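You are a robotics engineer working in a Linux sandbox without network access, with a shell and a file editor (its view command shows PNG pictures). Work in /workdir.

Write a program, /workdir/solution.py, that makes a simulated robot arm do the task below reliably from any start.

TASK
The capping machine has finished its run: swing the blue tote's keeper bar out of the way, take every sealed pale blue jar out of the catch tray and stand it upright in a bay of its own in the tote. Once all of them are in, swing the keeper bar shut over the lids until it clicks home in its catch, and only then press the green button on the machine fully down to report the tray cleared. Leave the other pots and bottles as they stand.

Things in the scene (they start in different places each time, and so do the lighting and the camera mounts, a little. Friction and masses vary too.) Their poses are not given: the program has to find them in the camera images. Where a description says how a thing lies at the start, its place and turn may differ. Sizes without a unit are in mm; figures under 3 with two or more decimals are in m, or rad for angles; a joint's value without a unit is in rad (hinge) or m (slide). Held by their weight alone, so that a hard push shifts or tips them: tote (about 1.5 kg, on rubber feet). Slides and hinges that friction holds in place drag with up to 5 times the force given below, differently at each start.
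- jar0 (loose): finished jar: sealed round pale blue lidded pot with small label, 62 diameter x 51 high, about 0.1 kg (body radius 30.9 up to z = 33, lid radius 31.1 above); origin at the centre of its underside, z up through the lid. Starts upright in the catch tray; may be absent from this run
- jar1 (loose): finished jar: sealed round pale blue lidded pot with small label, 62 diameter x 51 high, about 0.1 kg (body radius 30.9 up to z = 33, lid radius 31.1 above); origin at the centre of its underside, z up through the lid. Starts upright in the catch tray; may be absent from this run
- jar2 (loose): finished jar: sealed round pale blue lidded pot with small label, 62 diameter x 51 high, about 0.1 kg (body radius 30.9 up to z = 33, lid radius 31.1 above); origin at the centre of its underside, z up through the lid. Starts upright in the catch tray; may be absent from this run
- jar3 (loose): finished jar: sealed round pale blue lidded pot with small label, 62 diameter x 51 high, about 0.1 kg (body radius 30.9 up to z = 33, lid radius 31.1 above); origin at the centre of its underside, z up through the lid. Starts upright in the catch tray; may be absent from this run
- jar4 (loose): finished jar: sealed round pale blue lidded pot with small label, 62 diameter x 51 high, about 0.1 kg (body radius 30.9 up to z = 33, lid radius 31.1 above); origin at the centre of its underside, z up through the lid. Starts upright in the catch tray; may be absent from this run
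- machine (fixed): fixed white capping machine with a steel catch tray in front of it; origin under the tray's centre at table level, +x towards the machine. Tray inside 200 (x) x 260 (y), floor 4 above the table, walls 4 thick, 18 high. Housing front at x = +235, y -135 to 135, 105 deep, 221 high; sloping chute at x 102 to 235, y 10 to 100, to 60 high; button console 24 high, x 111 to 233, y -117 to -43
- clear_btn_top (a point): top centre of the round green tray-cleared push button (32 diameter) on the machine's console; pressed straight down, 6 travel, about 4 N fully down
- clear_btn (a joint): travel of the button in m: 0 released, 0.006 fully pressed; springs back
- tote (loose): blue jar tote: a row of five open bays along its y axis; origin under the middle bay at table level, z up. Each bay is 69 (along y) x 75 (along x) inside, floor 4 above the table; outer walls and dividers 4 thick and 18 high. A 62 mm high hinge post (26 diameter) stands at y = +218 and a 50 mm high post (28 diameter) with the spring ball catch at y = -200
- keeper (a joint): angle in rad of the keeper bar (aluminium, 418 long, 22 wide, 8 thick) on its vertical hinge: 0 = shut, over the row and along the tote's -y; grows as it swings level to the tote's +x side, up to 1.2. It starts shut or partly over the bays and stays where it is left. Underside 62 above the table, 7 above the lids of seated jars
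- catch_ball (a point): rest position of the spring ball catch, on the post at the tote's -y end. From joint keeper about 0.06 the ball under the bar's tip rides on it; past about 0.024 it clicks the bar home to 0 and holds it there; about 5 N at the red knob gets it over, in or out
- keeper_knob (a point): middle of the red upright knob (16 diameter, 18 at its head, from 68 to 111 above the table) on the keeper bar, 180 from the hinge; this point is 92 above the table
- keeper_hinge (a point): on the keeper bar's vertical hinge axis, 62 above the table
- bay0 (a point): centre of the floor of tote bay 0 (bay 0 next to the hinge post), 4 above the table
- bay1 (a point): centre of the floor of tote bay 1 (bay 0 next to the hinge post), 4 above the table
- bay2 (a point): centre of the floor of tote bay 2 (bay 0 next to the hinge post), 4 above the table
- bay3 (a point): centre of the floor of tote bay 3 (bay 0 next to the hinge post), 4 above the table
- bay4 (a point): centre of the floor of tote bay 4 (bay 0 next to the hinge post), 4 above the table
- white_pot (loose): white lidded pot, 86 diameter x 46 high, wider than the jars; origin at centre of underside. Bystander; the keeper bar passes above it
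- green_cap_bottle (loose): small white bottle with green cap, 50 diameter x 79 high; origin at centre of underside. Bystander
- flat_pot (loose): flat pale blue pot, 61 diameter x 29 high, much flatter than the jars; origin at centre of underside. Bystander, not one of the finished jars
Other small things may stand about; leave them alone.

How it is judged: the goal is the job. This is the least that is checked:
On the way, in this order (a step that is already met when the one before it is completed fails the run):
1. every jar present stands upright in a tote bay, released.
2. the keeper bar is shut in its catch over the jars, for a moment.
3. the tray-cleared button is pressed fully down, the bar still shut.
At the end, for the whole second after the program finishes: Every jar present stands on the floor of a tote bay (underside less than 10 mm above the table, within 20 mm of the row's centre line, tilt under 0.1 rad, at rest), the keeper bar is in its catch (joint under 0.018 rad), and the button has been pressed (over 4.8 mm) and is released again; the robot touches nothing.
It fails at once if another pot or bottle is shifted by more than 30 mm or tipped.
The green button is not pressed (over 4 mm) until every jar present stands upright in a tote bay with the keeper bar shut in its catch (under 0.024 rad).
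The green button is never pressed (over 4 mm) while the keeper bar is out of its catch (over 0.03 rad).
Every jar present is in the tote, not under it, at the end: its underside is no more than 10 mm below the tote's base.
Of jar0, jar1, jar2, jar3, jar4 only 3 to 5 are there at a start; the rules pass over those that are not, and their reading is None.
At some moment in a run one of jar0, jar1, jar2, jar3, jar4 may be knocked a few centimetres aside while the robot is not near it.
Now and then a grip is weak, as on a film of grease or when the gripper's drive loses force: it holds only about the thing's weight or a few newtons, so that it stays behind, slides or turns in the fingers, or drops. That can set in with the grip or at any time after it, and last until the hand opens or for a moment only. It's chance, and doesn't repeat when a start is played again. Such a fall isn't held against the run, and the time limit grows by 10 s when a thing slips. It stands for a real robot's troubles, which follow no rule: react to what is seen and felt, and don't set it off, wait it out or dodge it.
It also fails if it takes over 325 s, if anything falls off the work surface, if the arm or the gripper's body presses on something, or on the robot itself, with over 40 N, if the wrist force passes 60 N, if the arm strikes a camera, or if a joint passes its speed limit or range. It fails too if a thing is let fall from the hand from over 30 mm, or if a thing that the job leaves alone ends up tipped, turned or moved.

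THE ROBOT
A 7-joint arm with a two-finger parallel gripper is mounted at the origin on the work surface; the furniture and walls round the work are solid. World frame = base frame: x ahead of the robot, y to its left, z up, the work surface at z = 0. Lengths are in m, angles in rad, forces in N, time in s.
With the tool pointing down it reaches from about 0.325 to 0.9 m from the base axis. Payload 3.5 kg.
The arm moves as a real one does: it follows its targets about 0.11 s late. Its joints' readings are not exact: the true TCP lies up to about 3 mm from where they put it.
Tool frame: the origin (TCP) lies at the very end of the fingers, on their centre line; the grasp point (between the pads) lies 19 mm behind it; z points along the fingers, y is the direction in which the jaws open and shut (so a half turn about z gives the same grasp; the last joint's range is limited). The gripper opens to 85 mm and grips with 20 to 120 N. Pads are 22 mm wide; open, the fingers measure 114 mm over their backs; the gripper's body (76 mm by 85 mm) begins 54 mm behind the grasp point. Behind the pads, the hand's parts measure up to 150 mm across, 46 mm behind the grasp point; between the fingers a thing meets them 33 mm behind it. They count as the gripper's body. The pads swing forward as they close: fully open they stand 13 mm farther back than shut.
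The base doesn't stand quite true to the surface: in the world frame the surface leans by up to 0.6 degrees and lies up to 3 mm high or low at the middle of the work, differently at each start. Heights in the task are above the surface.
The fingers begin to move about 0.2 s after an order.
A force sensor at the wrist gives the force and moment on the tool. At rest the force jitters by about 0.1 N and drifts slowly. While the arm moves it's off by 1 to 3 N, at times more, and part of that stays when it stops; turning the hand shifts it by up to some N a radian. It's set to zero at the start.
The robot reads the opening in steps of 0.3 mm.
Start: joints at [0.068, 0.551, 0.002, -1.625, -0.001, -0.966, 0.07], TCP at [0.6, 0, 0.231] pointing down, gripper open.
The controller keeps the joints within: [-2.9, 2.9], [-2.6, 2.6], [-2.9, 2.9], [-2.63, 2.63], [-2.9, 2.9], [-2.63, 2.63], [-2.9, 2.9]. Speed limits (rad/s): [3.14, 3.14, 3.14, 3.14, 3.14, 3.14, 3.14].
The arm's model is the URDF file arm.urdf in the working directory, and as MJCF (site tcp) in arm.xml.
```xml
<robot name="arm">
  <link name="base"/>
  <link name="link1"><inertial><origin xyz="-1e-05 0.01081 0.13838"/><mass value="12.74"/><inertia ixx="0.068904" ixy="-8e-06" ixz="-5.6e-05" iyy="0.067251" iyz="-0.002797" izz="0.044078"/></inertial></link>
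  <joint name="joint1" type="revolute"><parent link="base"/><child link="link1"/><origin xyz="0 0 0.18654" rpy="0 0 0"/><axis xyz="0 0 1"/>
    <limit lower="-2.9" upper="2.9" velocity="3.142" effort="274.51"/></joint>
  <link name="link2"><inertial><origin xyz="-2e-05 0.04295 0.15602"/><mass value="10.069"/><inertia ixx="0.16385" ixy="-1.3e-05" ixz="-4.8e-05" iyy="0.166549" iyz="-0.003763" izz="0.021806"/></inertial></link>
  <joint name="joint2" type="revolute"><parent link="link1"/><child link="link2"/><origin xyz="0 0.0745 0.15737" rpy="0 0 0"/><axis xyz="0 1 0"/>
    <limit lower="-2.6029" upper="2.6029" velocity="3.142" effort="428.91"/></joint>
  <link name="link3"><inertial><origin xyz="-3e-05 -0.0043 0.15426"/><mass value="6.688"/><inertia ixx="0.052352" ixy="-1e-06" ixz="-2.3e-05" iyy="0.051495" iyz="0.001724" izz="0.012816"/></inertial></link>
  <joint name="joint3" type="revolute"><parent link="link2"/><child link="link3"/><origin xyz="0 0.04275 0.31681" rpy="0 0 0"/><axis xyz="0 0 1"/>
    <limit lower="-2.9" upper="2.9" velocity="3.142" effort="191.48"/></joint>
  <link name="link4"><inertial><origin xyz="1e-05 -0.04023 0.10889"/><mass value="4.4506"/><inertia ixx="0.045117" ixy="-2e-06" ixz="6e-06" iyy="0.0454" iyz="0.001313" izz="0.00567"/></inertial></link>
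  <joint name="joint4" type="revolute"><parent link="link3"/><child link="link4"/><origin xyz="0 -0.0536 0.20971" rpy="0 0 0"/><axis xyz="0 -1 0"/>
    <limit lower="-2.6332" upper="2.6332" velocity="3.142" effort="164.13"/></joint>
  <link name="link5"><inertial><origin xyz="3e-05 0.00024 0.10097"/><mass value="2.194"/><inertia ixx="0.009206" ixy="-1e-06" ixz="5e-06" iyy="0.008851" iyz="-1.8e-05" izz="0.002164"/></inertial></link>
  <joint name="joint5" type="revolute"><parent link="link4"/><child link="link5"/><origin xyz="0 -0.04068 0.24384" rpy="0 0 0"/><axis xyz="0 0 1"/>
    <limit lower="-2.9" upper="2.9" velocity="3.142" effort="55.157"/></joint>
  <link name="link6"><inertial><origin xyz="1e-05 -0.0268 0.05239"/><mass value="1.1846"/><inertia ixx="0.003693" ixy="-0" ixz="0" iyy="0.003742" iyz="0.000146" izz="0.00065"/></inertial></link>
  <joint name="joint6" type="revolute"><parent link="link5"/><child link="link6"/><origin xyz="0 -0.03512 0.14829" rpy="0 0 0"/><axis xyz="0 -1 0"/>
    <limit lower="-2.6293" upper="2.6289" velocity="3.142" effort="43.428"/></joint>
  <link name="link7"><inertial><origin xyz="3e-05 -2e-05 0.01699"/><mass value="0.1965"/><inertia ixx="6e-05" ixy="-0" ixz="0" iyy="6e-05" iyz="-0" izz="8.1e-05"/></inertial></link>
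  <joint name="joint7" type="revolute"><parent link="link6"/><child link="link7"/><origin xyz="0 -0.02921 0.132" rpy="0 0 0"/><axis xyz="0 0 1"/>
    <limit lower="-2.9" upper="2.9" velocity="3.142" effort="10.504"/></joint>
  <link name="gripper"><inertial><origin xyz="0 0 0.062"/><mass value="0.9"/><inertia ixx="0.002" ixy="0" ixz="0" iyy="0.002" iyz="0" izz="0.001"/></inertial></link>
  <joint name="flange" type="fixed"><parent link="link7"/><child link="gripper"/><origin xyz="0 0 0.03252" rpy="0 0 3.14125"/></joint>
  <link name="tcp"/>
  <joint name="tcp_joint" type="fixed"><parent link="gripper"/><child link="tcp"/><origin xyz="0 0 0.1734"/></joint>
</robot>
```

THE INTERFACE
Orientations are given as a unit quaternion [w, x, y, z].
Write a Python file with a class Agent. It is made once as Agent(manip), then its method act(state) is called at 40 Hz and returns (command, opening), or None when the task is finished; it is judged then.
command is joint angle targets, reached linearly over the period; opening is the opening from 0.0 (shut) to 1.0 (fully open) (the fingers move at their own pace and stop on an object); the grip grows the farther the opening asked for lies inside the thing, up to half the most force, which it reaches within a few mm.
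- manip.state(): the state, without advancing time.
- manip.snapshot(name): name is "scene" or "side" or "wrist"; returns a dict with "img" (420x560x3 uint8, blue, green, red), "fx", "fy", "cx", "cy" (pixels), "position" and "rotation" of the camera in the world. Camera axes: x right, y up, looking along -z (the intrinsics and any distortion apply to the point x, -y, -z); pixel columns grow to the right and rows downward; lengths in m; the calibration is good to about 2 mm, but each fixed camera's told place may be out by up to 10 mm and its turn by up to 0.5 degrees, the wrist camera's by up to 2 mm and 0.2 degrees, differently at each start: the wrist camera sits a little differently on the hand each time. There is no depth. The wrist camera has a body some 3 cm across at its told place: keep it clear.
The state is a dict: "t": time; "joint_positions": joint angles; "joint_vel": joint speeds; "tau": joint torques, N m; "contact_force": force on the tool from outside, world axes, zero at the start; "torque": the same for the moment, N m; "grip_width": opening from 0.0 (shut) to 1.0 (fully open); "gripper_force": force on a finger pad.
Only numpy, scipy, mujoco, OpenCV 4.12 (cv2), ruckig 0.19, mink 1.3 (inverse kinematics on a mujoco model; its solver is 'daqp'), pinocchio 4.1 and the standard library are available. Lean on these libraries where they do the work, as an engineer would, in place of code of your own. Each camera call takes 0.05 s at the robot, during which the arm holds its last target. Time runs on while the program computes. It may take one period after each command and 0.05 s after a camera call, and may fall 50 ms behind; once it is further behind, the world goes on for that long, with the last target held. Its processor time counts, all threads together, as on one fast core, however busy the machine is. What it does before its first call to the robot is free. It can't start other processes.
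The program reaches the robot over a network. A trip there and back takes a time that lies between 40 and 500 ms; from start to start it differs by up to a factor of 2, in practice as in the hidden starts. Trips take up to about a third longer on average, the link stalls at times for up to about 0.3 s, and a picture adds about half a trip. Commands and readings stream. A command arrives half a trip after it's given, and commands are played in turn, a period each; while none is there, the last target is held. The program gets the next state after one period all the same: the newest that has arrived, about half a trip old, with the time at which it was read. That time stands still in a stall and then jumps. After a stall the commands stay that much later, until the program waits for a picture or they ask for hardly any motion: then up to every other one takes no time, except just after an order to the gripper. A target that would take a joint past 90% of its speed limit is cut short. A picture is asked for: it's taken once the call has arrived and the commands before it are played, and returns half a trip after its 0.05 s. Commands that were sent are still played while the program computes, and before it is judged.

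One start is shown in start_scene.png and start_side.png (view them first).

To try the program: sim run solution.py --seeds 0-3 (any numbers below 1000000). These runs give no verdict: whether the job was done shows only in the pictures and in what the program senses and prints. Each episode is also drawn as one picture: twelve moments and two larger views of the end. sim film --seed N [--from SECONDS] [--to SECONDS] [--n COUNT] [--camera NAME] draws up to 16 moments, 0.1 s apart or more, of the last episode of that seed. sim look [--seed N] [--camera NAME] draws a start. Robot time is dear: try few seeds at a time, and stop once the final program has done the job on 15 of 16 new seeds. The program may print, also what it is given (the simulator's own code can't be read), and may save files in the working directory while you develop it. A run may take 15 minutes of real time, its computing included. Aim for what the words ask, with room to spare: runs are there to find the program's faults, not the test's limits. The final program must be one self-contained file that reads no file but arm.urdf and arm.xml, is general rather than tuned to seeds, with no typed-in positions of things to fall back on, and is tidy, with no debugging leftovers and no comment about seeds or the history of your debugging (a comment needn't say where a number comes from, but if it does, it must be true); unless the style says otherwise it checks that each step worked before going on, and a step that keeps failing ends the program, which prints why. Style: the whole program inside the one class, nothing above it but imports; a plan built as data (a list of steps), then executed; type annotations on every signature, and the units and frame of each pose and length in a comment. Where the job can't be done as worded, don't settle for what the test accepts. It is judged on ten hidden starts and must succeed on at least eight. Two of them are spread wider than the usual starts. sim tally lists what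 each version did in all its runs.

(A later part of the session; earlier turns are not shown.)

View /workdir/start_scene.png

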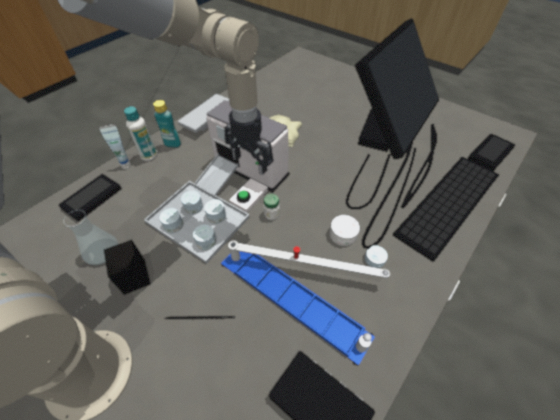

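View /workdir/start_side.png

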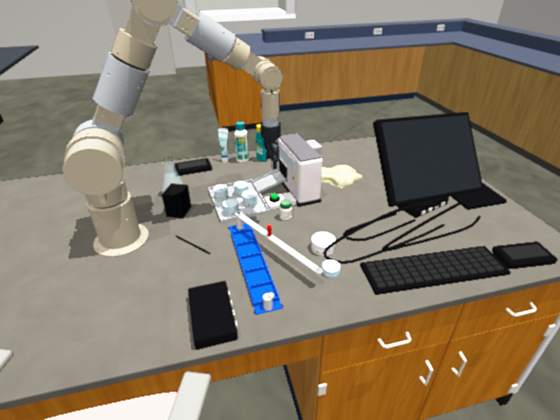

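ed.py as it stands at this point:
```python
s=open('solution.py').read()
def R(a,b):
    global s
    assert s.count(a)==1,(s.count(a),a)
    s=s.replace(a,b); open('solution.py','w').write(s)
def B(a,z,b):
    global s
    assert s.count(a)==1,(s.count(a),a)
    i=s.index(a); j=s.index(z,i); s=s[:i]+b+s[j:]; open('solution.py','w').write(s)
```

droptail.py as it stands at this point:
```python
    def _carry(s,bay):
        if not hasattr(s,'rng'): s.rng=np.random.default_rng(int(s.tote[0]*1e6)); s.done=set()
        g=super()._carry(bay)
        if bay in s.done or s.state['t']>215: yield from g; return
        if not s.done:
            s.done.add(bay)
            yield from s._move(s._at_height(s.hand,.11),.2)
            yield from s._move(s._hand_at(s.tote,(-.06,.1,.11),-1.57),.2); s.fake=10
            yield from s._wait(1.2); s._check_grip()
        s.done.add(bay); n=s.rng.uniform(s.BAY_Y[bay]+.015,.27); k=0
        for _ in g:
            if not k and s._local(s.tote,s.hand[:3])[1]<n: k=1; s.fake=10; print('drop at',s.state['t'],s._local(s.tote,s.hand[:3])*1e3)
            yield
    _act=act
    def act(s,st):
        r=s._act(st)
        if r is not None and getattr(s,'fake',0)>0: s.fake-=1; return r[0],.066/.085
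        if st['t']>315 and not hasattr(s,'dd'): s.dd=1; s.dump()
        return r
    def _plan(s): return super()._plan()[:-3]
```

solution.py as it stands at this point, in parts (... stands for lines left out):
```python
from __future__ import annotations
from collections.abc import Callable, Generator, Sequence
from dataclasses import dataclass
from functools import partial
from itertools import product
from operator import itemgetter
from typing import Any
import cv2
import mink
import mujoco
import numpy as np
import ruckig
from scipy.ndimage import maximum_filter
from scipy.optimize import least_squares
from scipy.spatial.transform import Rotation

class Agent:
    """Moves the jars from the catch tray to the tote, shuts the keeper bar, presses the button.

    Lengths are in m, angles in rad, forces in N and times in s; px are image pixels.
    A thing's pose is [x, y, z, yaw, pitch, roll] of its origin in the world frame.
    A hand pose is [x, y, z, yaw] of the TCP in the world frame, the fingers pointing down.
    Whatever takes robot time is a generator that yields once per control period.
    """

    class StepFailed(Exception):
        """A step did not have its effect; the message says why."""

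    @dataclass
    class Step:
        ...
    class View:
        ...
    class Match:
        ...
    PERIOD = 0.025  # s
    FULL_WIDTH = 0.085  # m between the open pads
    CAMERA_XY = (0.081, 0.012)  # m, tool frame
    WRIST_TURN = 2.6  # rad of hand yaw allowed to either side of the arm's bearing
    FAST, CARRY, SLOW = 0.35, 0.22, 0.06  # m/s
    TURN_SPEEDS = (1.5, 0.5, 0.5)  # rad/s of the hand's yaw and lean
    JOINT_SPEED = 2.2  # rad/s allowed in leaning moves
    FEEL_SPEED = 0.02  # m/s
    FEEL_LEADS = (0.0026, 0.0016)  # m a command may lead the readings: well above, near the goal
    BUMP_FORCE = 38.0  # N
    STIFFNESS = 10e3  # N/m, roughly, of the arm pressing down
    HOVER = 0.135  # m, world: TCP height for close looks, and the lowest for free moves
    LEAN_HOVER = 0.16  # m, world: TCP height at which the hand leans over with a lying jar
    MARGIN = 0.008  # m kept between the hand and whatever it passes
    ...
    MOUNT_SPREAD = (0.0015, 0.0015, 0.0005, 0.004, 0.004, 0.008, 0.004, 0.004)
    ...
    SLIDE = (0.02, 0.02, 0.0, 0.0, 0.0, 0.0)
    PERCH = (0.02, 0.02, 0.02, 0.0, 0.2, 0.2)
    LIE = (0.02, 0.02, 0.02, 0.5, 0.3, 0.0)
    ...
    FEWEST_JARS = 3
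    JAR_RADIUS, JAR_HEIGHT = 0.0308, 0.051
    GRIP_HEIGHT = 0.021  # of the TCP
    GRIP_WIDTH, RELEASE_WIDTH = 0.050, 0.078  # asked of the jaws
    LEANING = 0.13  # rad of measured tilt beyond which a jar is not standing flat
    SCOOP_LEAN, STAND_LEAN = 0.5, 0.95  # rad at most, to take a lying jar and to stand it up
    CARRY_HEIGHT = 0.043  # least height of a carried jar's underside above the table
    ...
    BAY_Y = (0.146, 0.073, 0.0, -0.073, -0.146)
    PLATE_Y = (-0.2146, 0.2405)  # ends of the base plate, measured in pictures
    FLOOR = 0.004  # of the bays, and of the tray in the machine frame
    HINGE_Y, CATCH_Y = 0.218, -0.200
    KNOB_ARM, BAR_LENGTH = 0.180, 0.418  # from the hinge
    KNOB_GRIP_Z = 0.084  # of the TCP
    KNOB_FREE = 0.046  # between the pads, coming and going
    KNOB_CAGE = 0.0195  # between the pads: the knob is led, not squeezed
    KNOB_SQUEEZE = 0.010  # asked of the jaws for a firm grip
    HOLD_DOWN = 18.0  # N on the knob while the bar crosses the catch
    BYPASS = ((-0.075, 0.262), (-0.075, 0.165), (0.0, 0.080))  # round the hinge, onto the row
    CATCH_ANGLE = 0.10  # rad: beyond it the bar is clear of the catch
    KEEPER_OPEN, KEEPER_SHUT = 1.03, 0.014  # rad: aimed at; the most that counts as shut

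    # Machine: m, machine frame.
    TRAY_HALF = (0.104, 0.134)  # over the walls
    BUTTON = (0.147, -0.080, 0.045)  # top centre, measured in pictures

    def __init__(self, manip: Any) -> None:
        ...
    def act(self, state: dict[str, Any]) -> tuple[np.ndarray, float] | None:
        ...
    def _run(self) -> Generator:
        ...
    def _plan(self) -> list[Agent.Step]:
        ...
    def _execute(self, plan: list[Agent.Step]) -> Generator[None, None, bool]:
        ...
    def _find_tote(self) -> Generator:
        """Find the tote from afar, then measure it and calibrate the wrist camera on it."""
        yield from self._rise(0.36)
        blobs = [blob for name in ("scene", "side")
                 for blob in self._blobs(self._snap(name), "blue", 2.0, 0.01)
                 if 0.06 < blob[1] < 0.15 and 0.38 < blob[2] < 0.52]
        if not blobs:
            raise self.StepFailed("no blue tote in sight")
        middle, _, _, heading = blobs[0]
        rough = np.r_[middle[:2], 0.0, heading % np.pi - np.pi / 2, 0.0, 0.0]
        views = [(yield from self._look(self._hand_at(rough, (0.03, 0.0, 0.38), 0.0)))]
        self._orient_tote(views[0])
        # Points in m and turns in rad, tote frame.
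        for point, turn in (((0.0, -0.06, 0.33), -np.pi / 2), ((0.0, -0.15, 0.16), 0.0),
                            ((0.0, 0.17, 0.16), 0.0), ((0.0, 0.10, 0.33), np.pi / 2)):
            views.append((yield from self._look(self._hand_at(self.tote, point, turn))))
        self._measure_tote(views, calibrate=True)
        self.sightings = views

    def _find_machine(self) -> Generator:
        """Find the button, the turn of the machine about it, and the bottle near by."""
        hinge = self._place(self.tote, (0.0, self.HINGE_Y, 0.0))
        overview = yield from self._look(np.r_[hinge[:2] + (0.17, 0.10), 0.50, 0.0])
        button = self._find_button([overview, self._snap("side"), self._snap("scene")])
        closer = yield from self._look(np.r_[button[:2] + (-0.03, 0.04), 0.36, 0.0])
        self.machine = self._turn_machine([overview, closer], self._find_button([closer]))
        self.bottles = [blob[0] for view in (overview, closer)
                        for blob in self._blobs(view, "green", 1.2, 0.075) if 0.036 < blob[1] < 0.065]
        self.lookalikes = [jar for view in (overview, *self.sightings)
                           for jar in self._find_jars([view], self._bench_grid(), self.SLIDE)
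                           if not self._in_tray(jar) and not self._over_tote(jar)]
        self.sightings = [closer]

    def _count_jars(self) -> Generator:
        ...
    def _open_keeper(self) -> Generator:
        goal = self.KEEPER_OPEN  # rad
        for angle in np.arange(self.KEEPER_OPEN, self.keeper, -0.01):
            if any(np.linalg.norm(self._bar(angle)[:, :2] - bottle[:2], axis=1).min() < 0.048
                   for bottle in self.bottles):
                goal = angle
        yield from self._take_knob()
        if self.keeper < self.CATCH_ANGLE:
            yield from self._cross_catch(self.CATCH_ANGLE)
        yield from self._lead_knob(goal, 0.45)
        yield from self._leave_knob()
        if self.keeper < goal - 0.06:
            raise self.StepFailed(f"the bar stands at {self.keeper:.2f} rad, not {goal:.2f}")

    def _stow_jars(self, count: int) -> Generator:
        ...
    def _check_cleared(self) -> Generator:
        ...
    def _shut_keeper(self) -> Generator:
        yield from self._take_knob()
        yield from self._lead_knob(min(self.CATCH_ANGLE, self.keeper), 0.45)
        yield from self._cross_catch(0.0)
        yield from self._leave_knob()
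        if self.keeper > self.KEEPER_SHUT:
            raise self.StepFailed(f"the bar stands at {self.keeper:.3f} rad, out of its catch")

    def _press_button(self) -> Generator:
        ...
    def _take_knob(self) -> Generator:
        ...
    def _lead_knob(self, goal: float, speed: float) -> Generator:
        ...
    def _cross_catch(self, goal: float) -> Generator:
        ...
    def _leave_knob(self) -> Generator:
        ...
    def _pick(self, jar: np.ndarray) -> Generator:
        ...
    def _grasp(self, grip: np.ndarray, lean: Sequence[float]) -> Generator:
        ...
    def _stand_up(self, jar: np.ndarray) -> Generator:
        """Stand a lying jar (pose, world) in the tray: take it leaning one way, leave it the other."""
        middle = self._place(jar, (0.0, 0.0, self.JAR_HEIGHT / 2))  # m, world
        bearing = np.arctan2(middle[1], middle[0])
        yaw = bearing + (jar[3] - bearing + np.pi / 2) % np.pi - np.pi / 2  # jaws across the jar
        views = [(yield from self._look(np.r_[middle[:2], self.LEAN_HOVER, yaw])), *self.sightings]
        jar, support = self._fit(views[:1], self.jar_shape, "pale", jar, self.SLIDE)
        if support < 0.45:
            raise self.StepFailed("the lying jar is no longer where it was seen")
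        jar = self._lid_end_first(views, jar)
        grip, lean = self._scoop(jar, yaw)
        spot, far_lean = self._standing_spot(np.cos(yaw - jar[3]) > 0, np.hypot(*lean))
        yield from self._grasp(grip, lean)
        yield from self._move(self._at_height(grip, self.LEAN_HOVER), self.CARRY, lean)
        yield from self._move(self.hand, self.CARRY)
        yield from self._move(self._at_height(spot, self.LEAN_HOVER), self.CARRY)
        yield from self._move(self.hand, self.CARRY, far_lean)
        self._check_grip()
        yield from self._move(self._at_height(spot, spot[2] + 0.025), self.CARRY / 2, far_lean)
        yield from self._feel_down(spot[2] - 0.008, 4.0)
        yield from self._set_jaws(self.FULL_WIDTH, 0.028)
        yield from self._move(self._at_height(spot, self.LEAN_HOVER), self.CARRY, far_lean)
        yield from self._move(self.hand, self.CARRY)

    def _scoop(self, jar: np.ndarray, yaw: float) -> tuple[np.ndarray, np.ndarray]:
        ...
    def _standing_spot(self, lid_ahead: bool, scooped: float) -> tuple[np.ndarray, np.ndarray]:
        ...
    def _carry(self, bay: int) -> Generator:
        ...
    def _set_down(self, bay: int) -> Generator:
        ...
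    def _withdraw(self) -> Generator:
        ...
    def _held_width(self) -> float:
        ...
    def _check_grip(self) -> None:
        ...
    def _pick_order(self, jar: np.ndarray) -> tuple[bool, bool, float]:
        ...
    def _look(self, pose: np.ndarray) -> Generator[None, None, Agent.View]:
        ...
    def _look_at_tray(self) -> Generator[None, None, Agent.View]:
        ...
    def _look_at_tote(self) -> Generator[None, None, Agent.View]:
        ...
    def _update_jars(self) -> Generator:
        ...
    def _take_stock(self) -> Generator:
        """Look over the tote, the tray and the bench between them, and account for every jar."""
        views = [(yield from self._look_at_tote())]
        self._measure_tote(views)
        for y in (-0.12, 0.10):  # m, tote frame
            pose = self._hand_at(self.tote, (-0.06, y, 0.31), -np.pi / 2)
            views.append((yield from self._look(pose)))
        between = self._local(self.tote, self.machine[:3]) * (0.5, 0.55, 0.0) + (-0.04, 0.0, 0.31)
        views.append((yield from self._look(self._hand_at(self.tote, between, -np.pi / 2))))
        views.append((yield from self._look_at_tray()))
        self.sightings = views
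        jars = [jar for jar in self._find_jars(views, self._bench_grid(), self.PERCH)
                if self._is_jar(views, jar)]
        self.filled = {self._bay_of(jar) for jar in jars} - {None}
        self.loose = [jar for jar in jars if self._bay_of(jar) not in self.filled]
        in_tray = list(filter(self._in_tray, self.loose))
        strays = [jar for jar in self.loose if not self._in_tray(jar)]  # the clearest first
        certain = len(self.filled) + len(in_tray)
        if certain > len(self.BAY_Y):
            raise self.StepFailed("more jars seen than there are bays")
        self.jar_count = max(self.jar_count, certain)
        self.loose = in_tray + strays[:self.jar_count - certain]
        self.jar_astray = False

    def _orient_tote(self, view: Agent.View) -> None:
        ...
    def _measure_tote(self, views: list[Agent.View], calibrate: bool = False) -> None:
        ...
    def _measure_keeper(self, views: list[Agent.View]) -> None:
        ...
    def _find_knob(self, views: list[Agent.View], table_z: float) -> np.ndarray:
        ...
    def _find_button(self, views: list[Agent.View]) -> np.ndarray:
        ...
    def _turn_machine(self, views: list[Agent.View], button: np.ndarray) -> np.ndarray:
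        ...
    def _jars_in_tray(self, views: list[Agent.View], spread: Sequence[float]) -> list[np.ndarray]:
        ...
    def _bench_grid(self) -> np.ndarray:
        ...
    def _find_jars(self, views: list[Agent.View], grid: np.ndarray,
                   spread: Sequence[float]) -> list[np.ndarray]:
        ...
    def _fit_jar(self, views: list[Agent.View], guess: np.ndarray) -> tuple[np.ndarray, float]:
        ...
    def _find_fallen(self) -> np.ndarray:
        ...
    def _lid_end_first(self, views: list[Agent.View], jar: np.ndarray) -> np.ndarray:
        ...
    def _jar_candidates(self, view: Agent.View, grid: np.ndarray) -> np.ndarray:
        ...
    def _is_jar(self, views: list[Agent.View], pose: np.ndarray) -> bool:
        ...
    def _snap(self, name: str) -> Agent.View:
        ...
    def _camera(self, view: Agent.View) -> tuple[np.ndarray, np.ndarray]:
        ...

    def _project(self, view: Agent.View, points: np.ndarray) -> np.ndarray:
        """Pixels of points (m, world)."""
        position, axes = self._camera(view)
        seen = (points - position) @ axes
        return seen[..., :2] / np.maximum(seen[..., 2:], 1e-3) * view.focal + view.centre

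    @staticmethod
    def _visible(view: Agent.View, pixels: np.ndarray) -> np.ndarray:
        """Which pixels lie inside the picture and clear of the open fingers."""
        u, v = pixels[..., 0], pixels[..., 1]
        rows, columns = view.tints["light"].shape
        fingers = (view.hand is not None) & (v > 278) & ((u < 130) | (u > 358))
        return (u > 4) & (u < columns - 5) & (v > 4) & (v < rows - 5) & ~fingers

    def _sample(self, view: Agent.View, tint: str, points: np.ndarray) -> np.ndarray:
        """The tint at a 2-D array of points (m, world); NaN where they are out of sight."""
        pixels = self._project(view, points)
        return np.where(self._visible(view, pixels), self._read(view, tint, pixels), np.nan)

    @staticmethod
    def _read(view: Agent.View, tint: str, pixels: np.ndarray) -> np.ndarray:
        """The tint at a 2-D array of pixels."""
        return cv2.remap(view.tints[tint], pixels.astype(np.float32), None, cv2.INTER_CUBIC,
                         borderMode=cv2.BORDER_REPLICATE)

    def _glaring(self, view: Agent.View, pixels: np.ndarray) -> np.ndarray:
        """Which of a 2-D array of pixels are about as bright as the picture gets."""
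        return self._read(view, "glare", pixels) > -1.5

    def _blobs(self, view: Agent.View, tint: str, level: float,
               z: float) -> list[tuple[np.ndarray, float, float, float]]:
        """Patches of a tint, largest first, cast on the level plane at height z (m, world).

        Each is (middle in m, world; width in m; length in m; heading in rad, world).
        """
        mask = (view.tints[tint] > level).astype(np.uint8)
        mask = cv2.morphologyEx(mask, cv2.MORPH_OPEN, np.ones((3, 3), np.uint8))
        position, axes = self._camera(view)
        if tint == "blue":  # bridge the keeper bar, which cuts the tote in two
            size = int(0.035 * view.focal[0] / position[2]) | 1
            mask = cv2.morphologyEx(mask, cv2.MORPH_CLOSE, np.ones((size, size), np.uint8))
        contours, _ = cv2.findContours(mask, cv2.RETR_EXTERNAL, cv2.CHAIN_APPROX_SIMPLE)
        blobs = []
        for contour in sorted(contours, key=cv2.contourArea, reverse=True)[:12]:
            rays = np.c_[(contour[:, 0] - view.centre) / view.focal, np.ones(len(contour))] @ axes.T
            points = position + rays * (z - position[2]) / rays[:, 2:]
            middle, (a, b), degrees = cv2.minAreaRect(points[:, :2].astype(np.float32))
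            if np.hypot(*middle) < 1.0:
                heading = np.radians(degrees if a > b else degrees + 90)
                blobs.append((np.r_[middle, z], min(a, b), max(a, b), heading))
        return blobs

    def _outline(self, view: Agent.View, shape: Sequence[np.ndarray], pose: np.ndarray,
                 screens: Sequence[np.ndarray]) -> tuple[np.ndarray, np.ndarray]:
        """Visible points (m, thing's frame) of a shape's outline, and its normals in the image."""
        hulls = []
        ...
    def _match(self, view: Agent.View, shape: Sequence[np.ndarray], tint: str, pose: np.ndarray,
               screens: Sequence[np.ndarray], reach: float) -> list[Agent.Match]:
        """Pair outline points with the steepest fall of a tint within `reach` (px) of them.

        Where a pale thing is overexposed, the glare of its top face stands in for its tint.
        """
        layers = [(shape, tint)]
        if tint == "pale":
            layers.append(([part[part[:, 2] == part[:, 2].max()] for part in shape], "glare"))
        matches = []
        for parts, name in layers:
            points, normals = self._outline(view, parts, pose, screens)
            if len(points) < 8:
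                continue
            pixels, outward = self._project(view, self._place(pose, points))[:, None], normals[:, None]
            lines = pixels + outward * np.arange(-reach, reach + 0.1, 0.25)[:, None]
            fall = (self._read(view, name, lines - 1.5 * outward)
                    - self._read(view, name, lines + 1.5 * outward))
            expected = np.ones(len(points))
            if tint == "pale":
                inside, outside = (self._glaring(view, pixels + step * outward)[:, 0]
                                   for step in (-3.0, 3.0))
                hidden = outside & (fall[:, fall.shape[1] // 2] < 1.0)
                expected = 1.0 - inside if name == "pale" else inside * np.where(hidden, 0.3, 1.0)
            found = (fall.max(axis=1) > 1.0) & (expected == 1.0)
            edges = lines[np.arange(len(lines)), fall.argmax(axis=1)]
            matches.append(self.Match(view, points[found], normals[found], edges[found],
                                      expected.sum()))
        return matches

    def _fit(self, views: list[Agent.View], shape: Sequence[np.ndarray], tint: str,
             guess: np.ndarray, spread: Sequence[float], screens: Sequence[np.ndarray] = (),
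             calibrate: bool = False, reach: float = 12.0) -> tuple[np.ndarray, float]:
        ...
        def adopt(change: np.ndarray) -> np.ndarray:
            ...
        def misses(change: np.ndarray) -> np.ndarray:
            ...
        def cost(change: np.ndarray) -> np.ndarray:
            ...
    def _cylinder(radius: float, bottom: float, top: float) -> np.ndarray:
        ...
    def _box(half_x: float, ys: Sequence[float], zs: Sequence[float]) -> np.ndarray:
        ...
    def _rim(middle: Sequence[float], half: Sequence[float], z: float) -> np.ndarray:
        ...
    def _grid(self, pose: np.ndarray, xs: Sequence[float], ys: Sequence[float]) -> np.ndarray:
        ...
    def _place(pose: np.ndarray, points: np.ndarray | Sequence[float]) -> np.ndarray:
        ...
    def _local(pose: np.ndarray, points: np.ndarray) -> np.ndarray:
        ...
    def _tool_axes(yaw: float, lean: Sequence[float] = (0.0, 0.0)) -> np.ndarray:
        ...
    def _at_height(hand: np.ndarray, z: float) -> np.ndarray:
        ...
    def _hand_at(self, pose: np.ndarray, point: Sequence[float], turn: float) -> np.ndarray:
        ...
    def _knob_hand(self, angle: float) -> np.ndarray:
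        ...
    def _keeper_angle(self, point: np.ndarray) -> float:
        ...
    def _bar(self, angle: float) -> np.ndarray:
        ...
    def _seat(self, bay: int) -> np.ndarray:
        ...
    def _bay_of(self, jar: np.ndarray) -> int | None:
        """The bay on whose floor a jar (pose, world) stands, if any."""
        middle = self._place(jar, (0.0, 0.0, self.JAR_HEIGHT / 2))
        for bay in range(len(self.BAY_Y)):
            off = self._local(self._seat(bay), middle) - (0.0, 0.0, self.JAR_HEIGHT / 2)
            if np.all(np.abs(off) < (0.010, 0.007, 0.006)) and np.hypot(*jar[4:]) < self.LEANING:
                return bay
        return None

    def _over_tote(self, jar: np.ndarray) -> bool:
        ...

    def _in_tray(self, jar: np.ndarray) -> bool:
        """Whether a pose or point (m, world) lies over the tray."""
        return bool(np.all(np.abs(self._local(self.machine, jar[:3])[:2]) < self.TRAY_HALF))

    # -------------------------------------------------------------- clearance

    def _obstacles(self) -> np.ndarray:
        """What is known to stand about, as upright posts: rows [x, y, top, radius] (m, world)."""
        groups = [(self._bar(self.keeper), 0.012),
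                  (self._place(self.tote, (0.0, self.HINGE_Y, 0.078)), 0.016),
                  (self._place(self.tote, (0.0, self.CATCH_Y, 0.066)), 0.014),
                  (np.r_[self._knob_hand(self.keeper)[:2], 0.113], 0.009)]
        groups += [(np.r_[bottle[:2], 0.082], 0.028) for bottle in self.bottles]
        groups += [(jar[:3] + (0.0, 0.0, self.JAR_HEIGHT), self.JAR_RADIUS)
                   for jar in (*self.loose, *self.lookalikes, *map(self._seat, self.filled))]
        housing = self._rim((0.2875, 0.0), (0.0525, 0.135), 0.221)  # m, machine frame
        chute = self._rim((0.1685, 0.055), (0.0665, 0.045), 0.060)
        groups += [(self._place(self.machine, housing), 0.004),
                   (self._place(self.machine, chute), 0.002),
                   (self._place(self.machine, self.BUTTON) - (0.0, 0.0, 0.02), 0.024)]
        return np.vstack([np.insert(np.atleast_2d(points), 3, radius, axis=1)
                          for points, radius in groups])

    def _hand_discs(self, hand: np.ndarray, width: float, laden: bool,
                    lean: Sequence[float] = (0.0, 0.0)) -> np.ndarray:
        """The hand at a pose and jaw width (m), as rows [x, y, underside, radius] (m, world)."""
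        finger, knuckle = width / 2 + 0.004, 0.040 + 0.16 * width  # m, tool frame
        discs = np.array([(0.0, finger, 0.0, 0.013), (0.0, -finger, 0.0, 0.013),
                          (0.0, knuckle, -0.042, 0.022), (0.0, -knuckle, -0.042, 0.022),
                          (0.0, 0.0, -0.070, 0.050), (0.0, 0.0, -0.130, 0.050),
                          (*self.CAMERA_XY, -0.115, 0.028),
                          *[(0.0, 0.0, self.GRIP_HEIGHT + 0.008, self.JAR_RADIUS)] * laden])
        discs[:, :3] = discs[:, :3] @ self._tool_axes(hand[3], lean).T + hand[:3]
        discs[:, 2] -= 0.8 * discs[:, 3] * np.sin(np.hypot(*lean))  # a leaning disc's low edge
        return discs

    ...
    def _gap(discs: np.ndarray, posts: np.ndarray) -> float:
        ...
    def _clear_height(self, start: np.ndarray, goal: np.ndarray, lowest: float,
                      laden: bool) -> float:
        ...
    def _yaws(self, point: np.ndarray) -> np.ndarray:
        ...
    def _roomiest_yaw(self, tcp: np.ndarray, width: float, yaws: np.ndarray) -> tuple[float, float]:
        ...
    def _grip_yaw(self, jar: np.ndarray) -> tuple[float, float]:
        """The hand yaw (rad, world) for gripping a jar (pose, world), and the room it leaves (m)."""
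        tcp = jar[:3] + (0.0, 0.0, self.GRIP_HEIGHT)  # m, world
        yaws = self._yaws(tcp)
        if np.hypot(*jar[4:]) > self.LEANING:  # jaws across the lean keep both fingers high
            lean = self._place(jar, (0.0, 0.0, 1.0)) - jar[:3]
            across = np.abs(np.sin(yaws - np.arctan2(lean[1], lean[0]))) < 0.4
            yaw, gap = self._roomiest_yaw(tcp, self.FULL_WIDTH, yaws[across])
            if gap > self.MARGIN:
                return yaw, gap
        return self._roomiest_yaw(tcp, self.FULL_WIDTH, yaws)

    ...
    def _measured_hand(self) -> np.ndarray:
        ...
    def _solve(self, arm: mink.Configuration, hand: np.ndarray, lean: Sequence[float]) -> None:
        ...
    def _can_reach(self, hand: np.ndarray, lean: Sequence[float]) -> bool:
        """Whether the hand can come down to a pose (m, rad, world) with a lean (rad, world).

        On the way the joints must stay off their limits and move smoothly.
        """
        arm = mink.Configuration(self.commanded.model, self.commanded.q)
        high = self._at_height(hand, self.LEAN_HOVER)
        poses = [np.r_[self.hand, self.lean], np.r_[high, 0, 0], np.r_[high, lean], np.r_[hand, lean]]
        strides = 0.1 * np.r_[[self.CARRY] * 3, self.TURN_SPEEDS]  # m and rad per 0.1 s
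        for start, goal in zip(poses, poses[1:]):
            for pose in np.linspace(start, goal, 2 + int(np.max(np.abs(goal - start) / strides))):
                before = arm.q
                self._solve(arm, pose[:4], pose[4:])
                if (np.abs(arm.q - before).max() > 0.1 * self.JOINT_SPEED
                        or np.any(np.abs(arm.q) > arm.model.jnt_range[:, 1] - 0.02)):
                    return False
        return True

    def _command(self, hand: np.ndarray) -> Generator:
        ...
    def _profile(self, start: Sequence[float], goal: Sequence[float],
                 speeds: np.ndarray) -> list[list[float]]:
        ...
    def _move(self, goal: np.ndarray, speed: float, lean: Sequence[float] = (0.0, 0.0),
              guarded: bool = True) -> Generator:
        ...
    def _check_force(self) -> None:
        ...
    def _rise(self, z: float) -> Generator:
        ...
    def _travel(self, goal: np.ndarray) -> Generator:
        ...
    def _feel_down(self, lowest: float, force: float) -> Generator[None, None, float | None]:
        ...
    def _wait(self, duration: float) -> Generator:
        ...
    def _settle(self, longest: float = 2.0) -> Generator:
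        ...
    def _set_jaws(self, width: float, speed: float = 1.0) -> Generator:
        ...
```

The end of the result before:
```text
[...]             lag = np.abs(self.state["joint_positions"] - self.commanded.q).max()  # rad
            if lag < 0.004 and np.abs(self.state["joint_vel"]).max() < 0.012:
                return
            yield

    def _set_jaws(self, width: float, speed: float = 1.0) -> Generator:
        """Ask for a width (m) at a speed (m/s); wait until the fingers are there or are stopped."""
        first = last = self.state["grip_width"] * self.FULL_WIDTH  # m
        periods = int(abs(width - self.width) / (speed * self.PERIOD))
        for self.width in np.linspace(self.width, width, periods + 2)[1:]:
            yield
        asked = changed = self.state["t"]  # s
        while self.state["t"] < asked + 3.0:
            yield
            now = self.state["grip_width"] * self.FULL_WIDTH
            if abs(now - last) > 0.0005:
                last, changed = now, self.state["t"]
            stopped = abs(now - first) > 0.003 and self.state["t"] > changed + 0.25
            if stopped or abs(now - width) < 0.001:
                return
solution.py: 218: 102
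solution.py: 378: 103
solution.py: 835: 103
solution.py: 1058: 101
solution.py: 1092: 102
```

```bash
cd /workdir; python3 - <<'E'
from ed import *
B("        goal = self.KEEPER_OPEN  # rad","        yield from self._take_knob()",'''        goal = next((angle for angle in np.arange(self.keeper, self.KEEPER_OPEN, 0.01)
                     if self._swing_gap(angle) < self.MARGIN), self.KEEPER_OPEN)  # rad
''')
B("    def _obstacles(","    def _hand_discs(",'''    @staticmethod
    def _posts(groups: list[tuple[np.ndarray, float]]) -> np.ndarray:
        """Upright posts, as rows [x, y, top, radius] (m, world), from (top points, radius)."""
        return np.vstack([np.insert(np.atleast_2d(points), 3, radius, axis=1)
                          for points, radius in groups])

    def _bystanders(self) -> np.ndarray:
        """Posts (m, world) for the machine and the bottle."""
        housing = self._rim((0.2875, 0.0), (0.0525, 0.135), 0.221)  # m, machine frame
        chute = self._rim((0.1685, 0.055), (0.0665, 0.045), 0.060)  # m, machine frame
        return self._posts([(self._place(self.machine, housing), 0.004),
                            (self._place(self.machine, chute), 0.002),
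                            (self._place(self.machine, self.BUTTON) - (0.0, 0.0, 0.02), 0.024),
                            *((np.r_[bottle[:2], 0.082], 0.028) for bottle in self.bottles)])

    def _obstacles(self) -> np.ndarray:
        """Posts (m, world) for all that is known to stand about."""
        groups = [(self._bar(self.keeper), 0.012),
                  (self._place(self.tote, (0.0, self.HINGE_Y, 0.078)), 0.016),
                  (self._place(self.tote, (0.0, self.CATCH_Y, 0.066)), 0.014),
                  (np.r_[self._knob_hand(self.keeper)[:2], 0.113], 0.009)]
        groups += [(jar[:3] + (0.0, 0.0, self.JAR_HEIGHT), self.JAR_RADIUS)
                   for jar in (*self.loose, *self.lookalikes, *map(self._seat, self.filled))]
        return np.vstack([self._posts(groups), self._bystanders()])

    def _swing_gap(self, angle: float) -> float:
        """The room (m) round the bar, and the hand on its knob, at a keeper angle (rad)."""
        bar = self._posts([(self._bar(angle) - (0.0, 0.0, 0.01), 0.012)])  # its underside
        hand = self._hand_discs(self._knob_hand(angle), self.KNOB_FREE, False)
        return self._gap(np.vstack([bar, hand]), self._bystanders())

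''')
R("(0.010, 0.007, 0.006)","(0.010, 0.007, 0.008)")
R("1.03, 0.014","1.03, 0.009")
R("""                        for blob in self._blobs(view, "green", 1.2, 0.075) if 0.036 < blob[1] < 0.065]""","""                        for blob in self._blobs(view, "green", 1.2, 0.075)
                        if 0.036 < blob[1] < 0.065]  # m across the cap""")
R("in the tray: take it leaning one way, leave it the other.","in the tray: lean one way to take it, then the other.")
R("""            pixels, outward = self._project(view, self._place(pose, points))[:, None], normals[:, None]
""","""            pixels = self._project(view, self._place(pose, points))[:, None]
            outward = normals[:, None]
""")
R("for gripping a jar (pose, world), and the room it leaves (m).","to grip a jar (pose, world), and the room it leaves (m).")
R("""np.r_[high, 0, 0], np.r_[high, lean], np.r_[hand, lean]]""","""np.r_[high, 0.0, 0.0],
                 np.r_[high, lean], np.r_[hand, lean]]""")
R("        yield from self._rise(0.36)\n","        yield from self._rise(0.36)  # m, world\n")
R("and 0.38 < blob[2] < 0.52]","and 0.38 < blob[2] < 0.52]  # m wide and long")
R("""        views = [(yield from self._look(self._hand_at(rough""","""        # The viewpoints are in m and their turns in rad, in the tote frame.
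        views = [(yield from self._look(self._hand_at(rough""")
R("        # Points in m and turns in rad, tote frame.\n","")
R("""        hinge = self._place(self.tote, (0.0, self.HINGE_Y, 0.0))
""","""        hinge = self._place(self.tote, (0.0, self.HINGE_Y, 0.0))  # m, world, as are the viewpoints
""")
R("""        between = self._local(self.tote""","""        # m, tote frame: about half way to the tray
        between = self._local(self.tote""")
R("""    Whatever takes robot""","""    A lean is a rotation vector [about x, about y] in the world frame that tilts the hand.
    Whatever takes robot""")
E
wc -l solution.py; grep -o "def [a-z_]*" solution.py | sort | uniq -d; awk 'length>100' solution.py; sed -n 300,520p solution.py
```

```bash
cd /workdir; sim run solution.py --seeds 1001-1004
```

```text
1216 solution.py
    def _take_knob(self) -> Generator:
        """Take a close look at the knob and close the fingers loosely round it."""
        view = yield from self._look(self._at_height(self._knob_hand(self.keeper), 0.17))
        self._measure_keeper([view])
        yield from self._move(self._at_height(self._knob_hand(self.keeper), 0.125), self.FAST)
        self.width = self.KNOB_FREE
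        yield from self._move(self._knob_hand(self.keeper), self.SLOW)
        yield from self._set_jaws(self.KNOB_CAGE)

    def _lead_knob(self, goal: float, speed: float) -> Generator:
        """Move along the knob's arc to a keeper angle (rad) at a speed (rad/s)."""
        for (angle,) in self._profile([self.keeper], [goal], np.array([speed])):
            self.keeper = angle
            yield from self._command(self._knob_hand(angle))
            self._check_force()

    def _cross_catch(self, goal: float) -> Generator:
        """Force the bar over the catch, in or out, to a keeper angle (rad).

        The push would slide or tip the tote, so the hand grips the knob and bears down on it.
        The arm yields to the push, so it aims past the goal until the readings show it there.
        """
        way = 1.0 if goal > 0 else -1.0
        yield from self._settle()
        unloaded = self.state["contact_force"][2]  # N
        yield from self._set_jaws(self.KNOB_SQUEEZE)
        sink = 0.0  # m below the knob's grip height
        for aim in (self.keeper, self.keeper, *(goal + way * np.arange(-0.02, 0.06, 0.012))):
            shortfall = self.HOLD_DOWN - (self.state["contact_force"][2] - unloaded)  # N
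            sink = min(sink + shortfall / self.STIFFNESS, 0.008)
            yield from self._move(self._knob_hand(aim) - (0.0, 0.0, sink, 0.0), self.FEEL_SPEED)
            yield from self._settle(1.1)
            self.keeper = self._keeper_angle(self._measured_hand()[:3])
            if way * (self.keeper - goal) > -0.006:
                break
        yield from self._move(self._knob_hand(self.keeper), self.FEEL_SPEED)
        yield from self._set_jaws(self.KNOB_CAGE)

    def _leave_knob(self) -> Generator:
        """Let go of the knob and see where the bar and the tote now stand."""
        yield from self._settle()
        yield from self._set_jaws(self.KNOB_FREE)
        self._measure_tote([(yield from self._look_at_tote())])

    def _pick(self, jar: np.ndarray) -> Generator:
        """Take a close look at the jar (pose, world) and grip it by its lid."""
        yaw, _ = self._grip_yaw(jar)
        view = yield from self._look(np.r_[jar[:2], self.HOVER + jar[2], yaw])
        jar, support = self._fit([view], self.jar_shape, "pale", jar, self.SLIDE)
        if support < 0.4:
            raise self.StepFailed("the jar is no longer where it was seen")
        jar, _ = self._fit_jar([view, view, *self.sightings], jar)  # the close look counts double
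        if np.hypot(*jar[4:]) < self.LEANING:
            jar[4:] = 0.0
        yaw, gap = self._grip_yaw(jar)
        if gap < 0.0:
            raise self.StepFailed("there is no room for the fingers round the jar")
        # The hand comes down along the jar's axis, so that the jar is upright once it is too.
        axis = self._place(jar, (0.0, 0.0, 1.0)) - jar[:3]
        lean = (-axis[1], axis[0])  # rad, about world x and y
        grip = np.r_[jar[:3] + self.GRIP_HEIGHT * axis, yaw]  # hand pose (m, rad, world)
        if not self._can_reach(grip, lean):
            raise self.StepFailed("the jar is out of the hand's reach")
        yield from self._grasp(grip, lean)

    def _grasp(self, grip: np.ndarray, lean: Sequence[float]) -> Generator:
        """Grip a jar at a hand pose (m, rad, world) and lean (rad, world), and lift it clear."""
        ready = grip + np.r_[self._tool_axes(grip[3], lean) @ (0.0, 0.0, -0.05), 0.0]
        yield from self._move(self._at_height(ready, self.hand[2]), self.CARRY, lean)
        yield from self._move(ready, self.CARRY, lean)
        yield from self._move(grip, self.SLOW, lean)
        yield from self._set_jaws(self.GRIP_WIDTH, 0.028)
        self._check_grip()
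        if np.hypot(*lean) > self.LEANING:
            yield from self._move(self._at_height(grip, grip[2] + 0.025), self.SLOW, lean)

    def _stand_up(self, jar: np.ndarray) -> Generator:
        """Stand a lying jar (pose, world) in the tray: lean one way to take it, then the other."""
        middle = self._place(jar, (0.0, 0.0, self.JAR_HEIGHT / 2))  # m, world
        bearing = np.arctan2(middle[1], middle[0])
        yaw = bearing + (jar[3] - bearing + np.pi / 2) % np.pi - np.pi / 2  # jaws across the jar
        views = [(yield from self._look(np.r_[middle[:2], self.LEAN_HOVER, yaw])), *self.sightings]
        jar, support = self._fit(views[:1], self.jar_shape, "pale", jar, self.SLIDE)
        if support < 0.45:
            raise self.StepFailed("the lying jar is no longer where it was seen")
        jar = self._lid_end_first(views, jar)
        grip, lean = self._scoop(jar, yaw)
        spot, far_lean = self._standing_spot(np.cos(yaw - jar[3]) > 0, np.hypot(*lean))
        yield from self._grasp(grip, lean)
        yield from self._move(self._at_height(grip, self.LEAN_HOVER), self.CARRY, lean)
        yield from self._move(self.hand, self.CARRY)
        yield from self._move(self._at_height(spot, self.LEAN_HOVER), self.CARRY)
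        yield from self._move(self.hand, self.CARRY, far_lean)
        self._check_grip()
        yield from self._move(self._at_height(spot, spot[2] + 0.025), self.CARRY / 2, far_lean)
        yield from self._feel_down(spot[2] - 0.008, 4.0)
        yield from self._set_jaws(self.FULL_WIDTH, 0.028)
        yield from self._move(self._at_height(spot, self.LEAN_HOVER), self.CARRY, far_lean)
        yield from self._move(self.hand, self.CARRY)

    def _scoop(self, jar: np.ndarray, yaw: float) -> tuple[np.ndarray, np.ndarray]:
        """A hand pose and a lean over the lid (m, rad, world) for a lying jar (pose, world)."""
        for angle in np.linspace(self.SCOOP_LEAN, 0.0, 6):
            lean = angle * np.array([-np.sin(jar[3]), np.cos(jar[3])])
            fingers = self._tool_axes(yaw, lean)[:, 2]
            grip = np.r_[self._place(jar, (0.0, 0.0, 0.033)) + 0.012 * fingers, yaw]
            gap = self._gap(self._hand_discs(grip, self.FULL_WIDTH, False, lean), self._obstacles())
            if gap > 0 and self._can_reach(grip, lean):
                return grip, lean
        raise self.StepFailed("the lying jar is out of the hand's reach")

    def _standing_spot(self, lid_ahead: bool, scooped: float) -> tuple[np.ndarray, np.ndarray]:
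        """A hand pose and lean (m, rad, world) that leave a scooped jar on its base in the tray.

        `lid_ahead`: the lid is on the tool's +x side. `scooped`: the lean (rad) it was taken with.
        """
        angle = min(np.pi / 2 - scooped - 0.2, self.STAND_LEAN)
        turn = np.pi / 2 if lid_ahead else -np.pi / 2  # rad, machine frame
        posts, choices = self._obstacles(), []
        for x, y, swing in product(np.linspace(-0.055, 0.055, 5), np.linspace(-0.085, 0.075, 7),
                                   (0.0, 0.5)):  # m and rad, machine frame; it leans towards -y
            heading = self.machine[3] + swing
            lean = angle * np.array([np.cos(heading), np.sin(heading)])
            spot = self._hand_at(self.machine, (x, y, 0.030), turn + swing)
            gap = self._gap(self._hand_discs(spot, self.FULL_WIDTH, True, lean), posts)
            choices.append((gap, spot, lean))
        for gap, spot, lean in sorted(choices, key=itemgetter(0), reverse=True):
            if gap > 0 and self._can_reach(spot, lean):
                return spot, lean
        raise self.StepFailed("there is no room in the tray to stand the jar up")

    def _carry(self, bay: int) -> Generator:
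        """Bring the jar over a bay, round the hinge post and no higher than need be."""
        seat = self._seat(bay)[:3] + (0.0, 0.0, self.GRIP_HEIGHT)  # m, world
        across = self._hand_at(self.tote, (0.0, self.BAY_Y[bay], 0.0), -np.pi / 2)[3]
        yaw, _ = self._roomiest_yaw(seat, self.FULL_WIDTH, across - np.arange(0.0, 0.7, 0.2))
        route = [self.hand.copy()]  # hand poses (m, rad, world)
        start_y = self._local(self.tote, self.hand[:3])[1]  # m, tote frame
        route += [np.r_[self._place(self.tote, (x, y, 0.0)), yaw]
                  for x, y in self.BYPASS if self.BAY_Y[bay] + 0.01 < y < start_y]
        route.append(np.r_[seat, yaw])
        lowest = max(self.tote[2], self.machine[2]) + self.CARRY_HEIGHT + self.GRIP_HEIGHT
        heights = [self._clear_height(a, b, lowest, True) for a, b in zip(route, route[1:])]
        for n, pose in enumerate(route):
            height = max(heights[max(n - 1, 0):n + 1])
            yield from self._move(self._at_height(pose, height), self.CARRY)
            self._check_grip()

    def _set_down(self, bay: int) -> Generator:
        """Feel for the bay's floor, let go, and see that the jar stands there."""
        seat = self._seat(bay)
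        seated_z = seat[2] + self.GRIP_HEIGHT  # m, world, of the TCP
        yield from self._settle()
        self._check_grip()
        yield from self._move(self._at_height(self.hand, seated_z + 0.040), self.SLOW)
        stop = yield from self._feel_down(seated_z - 0.005, 4.0)
        self._check_grip()
        landed = stop is None or stop < seated_z + 0.010
        yield from self._set_jaws(self.RELEASE_WIDTH)
        view = yield from self._look(self._at_height(self.hand, self.HOVER))
        jar, support = self._fit([view], self.jar_shape, "pale", seat, self.SLIDE)
        if not landed or support < 0.4 or self._bay_of(jar) != bay:
            raise self.StepFailed(f"the jar did not come to stand on the floor of bay {bay}")

    def _withdraw(self) -> Generator:
        """After a failure: ease off, set down whatever is held, let go, and rise clear."""
        yield from self._wait(0.4)
        if np.linalg.norm(self.state["contact_force"]) > 10.0:  # N
            eased = np.r_[self._measured_hand()[:3], self.hand[3]]
            yield from self._move(eased, self.SLOW, self.lean, guarded=False)
        yield from self._settle()
        if self._held_width() > self.GRIP_WIDTH + 0.0015:
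            yield from self._feel_down(self.GRIP_HEIGHT - 0.008, 4.0)
            yield from self._set_jaws(self.RELEASE_WIDTH)
        elif self.width in (self.KNOB_CAGE, self.KNOB_SQUEEZE):
            yield from self._set_jaws(self.KNOB_FREE)
        yield from self._rise(self.HOVER)

    def _held_width(self) -> float:
        """The jaws' measured width (m) while they are shut on a jar, else 0."""
        return self.state["grip_width"] * self.FULL_WIDTH * (self.width == self.GRIP_WIDTH)

    def _check_grip(self) -> None:
        if self._held_width() < 2 * self.JAR_RADIUS - 0.004:
            raise self.StepFailed("the jar has slipped from the fingers")

    def _pick_order(self, jar: np.ndarray) -> tuple[bool, bool, float]:
        """Sort key of a jar (pose, world): not hemmed in, then strays, then nearest the way out."""
        local = self._local(self.tote, jar[:3])  # m, tote frame
        return (self._grip_yaw(jar)[1] < 0.004, self._in_tray(jar),
                float(np.linalg.norm(local[:2] - self.BYPASS[0])))

    # ---------------------------------------------------------------- looking

    def _look(self, pose: np.ndarray) -> Generator[None, None, Agent.View]:
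        """Take a wrist picture from a hand pose (m, rad, world), the fingers out of the way."""
        yield from self._rise(self.HOVER)
        self.width = self.FULL_WIDTH
        yield from self._travel(pose)
        yield from self._settle()
        if self.state["grip_width"] < 0.95:
            yield from self._set_jaws(self.FULL_WIDTH)
        return self._snap("wrist")

    def _look_at_tray(self) -> Generator[None, None, Agent.View]:
        point = (-0.02, -0.095, 0.28)  # m, machine frame: aslant, to see the sides of the jars too
        return (yield from self._look(self._hand_at(self.machine, point, -np.pi / 2)))

    def _look_at_tote(self) -> Generator[None, None, Agent.View]:
        point = (0.10 * np.sin(self.keeper), 0.02, 0.35)  # m, tote frame: the knob is in view too
        return (yield from self._look(self._hand_at(self.tote, point, 0.0)))

    def _update_jars(self) -> Generator:
        """See where the jars are now: a look at the tray will do if it explains them all."""
        if not self.jar_astray:
            self.sightings = [(yield from self._look_at_tray())]
            self.loose = self._jars_in_tray(self.sightings, self.SLIDE)
        if self.jar_astray or len(self.filled) + len(self.loose) != self.jar_count:
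            yield from self._take_stock()

    def _take_stock(self) -> Generator:
```

```text
seed 1001: ran (160.36 s, 5.19 s of it while the program computed)
  peaks (forces smoothed over 0.04 s; joint_speed as a share of its limit): {'wrist_N': 24.54, 'joint_speed': 0.66}
  printed:
    Done: 4 jars stowed, keeper bar shut, button pressed.
seed 1002: ran (131.31 s, 3.98 s of it while the program computed)
  peaks (forces smoothed over 0.04 s; joint_speed as a share of its limit): {'wrist_N': 24.63, 'joint_speed': 0.66}
  printed:
    Done: 3 jars stowed, keeper bar shut, button pressed.
seed 1003: ran (154.11 s, 5.17 s of it while the program computed)
  peaks (forces smoothed over 0.04 s; joint_speed as a share of its limit): {'wrist_N': 27.01, 'joint_speed': 0.67}
  printed:
    Done: 4 jars stowed, keeper bar shut, button pressed.
seed 1004: ran (151.77 s, 4.47 s of it while the program computed)
  peaks (forces smoothed over 0.04 s; joint_speed as a share of its limit): {'wrist_N': 25.42, 'joint_speed': 0.69}
  printed:
    Done: 4 jars stowed, keeper bar shut, button pressed.
seed 1001 drawn, picture: /workdir/pics/film_40_1001.png
seed 1002 drawn, picture: /workdir/pics/film_40_1002.png
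seed 1003 drawn, picture: /workdir/pics/film_40_1003.png
seed 1004 drawn, picture: /workdir/pics/film_40_1004.png
4 run
```

```bash
cd /workdir; python3 - <<'E'
from ed import *
R("""            jar[4:] = 0.0
        yaw, gap""","""            jar[4:] = 0.0
        # A neighbour may have been knocked nearer since the last look at the tray.
        self.loose += [other for other in self._jars_in_tray([view], self.SLIDE)
                       if np.linalg.norm(other[:2] - jar[:2]) > 0.05]
        yaw, gap""")
R("""        view = yield from self._look(self._at_height(self._knob_hand(self.keeper), 0.17))
""","""        # Heights in m, world frame.
        view = yield from self._look(self._at_height(self._knob_hand(self.keeper), 0.17))
""")
R("the jar and the keeper's","the jar and the keeper's") if False else None
d=open('droptail.py').read()
i=d.index("        if not s.done:"); j=d.index("        s.done.add(bay); n=")
d=d[:i]+d[j:]
d=d.replace("uniform(s.BAY_Y[bay]+.015,.27)","uniform(s.BAY_Y[bay]+.015,.163)").replace("215","190")
open('droptail.py','w').write(d)
E
cat solution.py devtail.py droptail.py > dev2.py; sim run dev2.py --seeds 13-15
```

```text
seed 13: ran (238.27 s, 13.57 s of it while the program computed)
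  peaks (forces smoothed over 0.04 s; joint_speed as a share of its limit): {'wrist_N': 20.25, 'joint_speed': 0.67}
  printed:
    drop at 41.6833 [-0.  -5.3 66.2]
    43 s: 'stow jar 1', try 1: the jar has slipped from the fingers
    79 s: 'stow jar 1', try 2: a jar lay on its side and was put back in the tray
    drop at 128.9667 [-0.  -5.3 66.2]
    130 s: 'stow jar 2', try 1: the jar has slipped from the fingers
    166 s: 'stow jar 2', try 2: a jar lay on its side and was put back in the tray
    Done: 4 jars stowed, keeper bar shut, button pressed.
    log 488153
seed 14: ran (204.47 s, 11.68 s of it while the program computed)
  peaks (forces smoothed over 0.04 s; joint_speed as a share of its limit): {'wrist_N': 30.43, 'joint_speed': 0.86}
  printed:
    38 s: 'stow jar 1', try 1: the hand met a force of 47 N
    log 420457
    drop at 89.0 [ 0.  27.7 64.1]
    90 s: 'stow jar 2', try 1: the jar has slipped from the fingers
    drop at 130.4 [ 0.  75.  64.1]
    131 s: 'stow jar 3', try 1: the jar has slipped from the fingers
    drop at 172.675 [-12.4  88.1  64.2]
    173 s: 'stow jar 4', try 1: the jar has slipped from the fingers
    Done: 5 jars stowed, keeper bar shut, button pressed.
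    log 420457
seed 15: ran (99.92 s, 10.47 s of it while the program computed)
  peaks (forces smoothed over 0.04 s; joint_speed as a share of its limit): {'wrist_N': 14.42, 'joint_speed': 0.67}
  printed:
    drop at 41.1 [-63.7 152.7  68.4]
    43 s: 'stow jar 1', try 1: the jar has slipped from the fingers
    56 s: 'stow jar 1', try 2: the jar is out of the hand's reach
    70 s: 'stow jar 1', try 3: the jar is out of the hand's reach
    83 s: 'stow jar 1', try 4: the jar is out of the hand's reach
    97 s: 'stow jar 1', try 5: the jar is out of the hand's reach
    Stopped: 'stow jar 1' failed 5 times.
    log 200398
seed 13 drawn, picture: /workdir/pics/film_43_13.png
seed 14 drawn, picture: /workdir/pics/film_43_14.png
seed 15 drawn, picture: /workdir/pics/film_43_15.png
3 run
```

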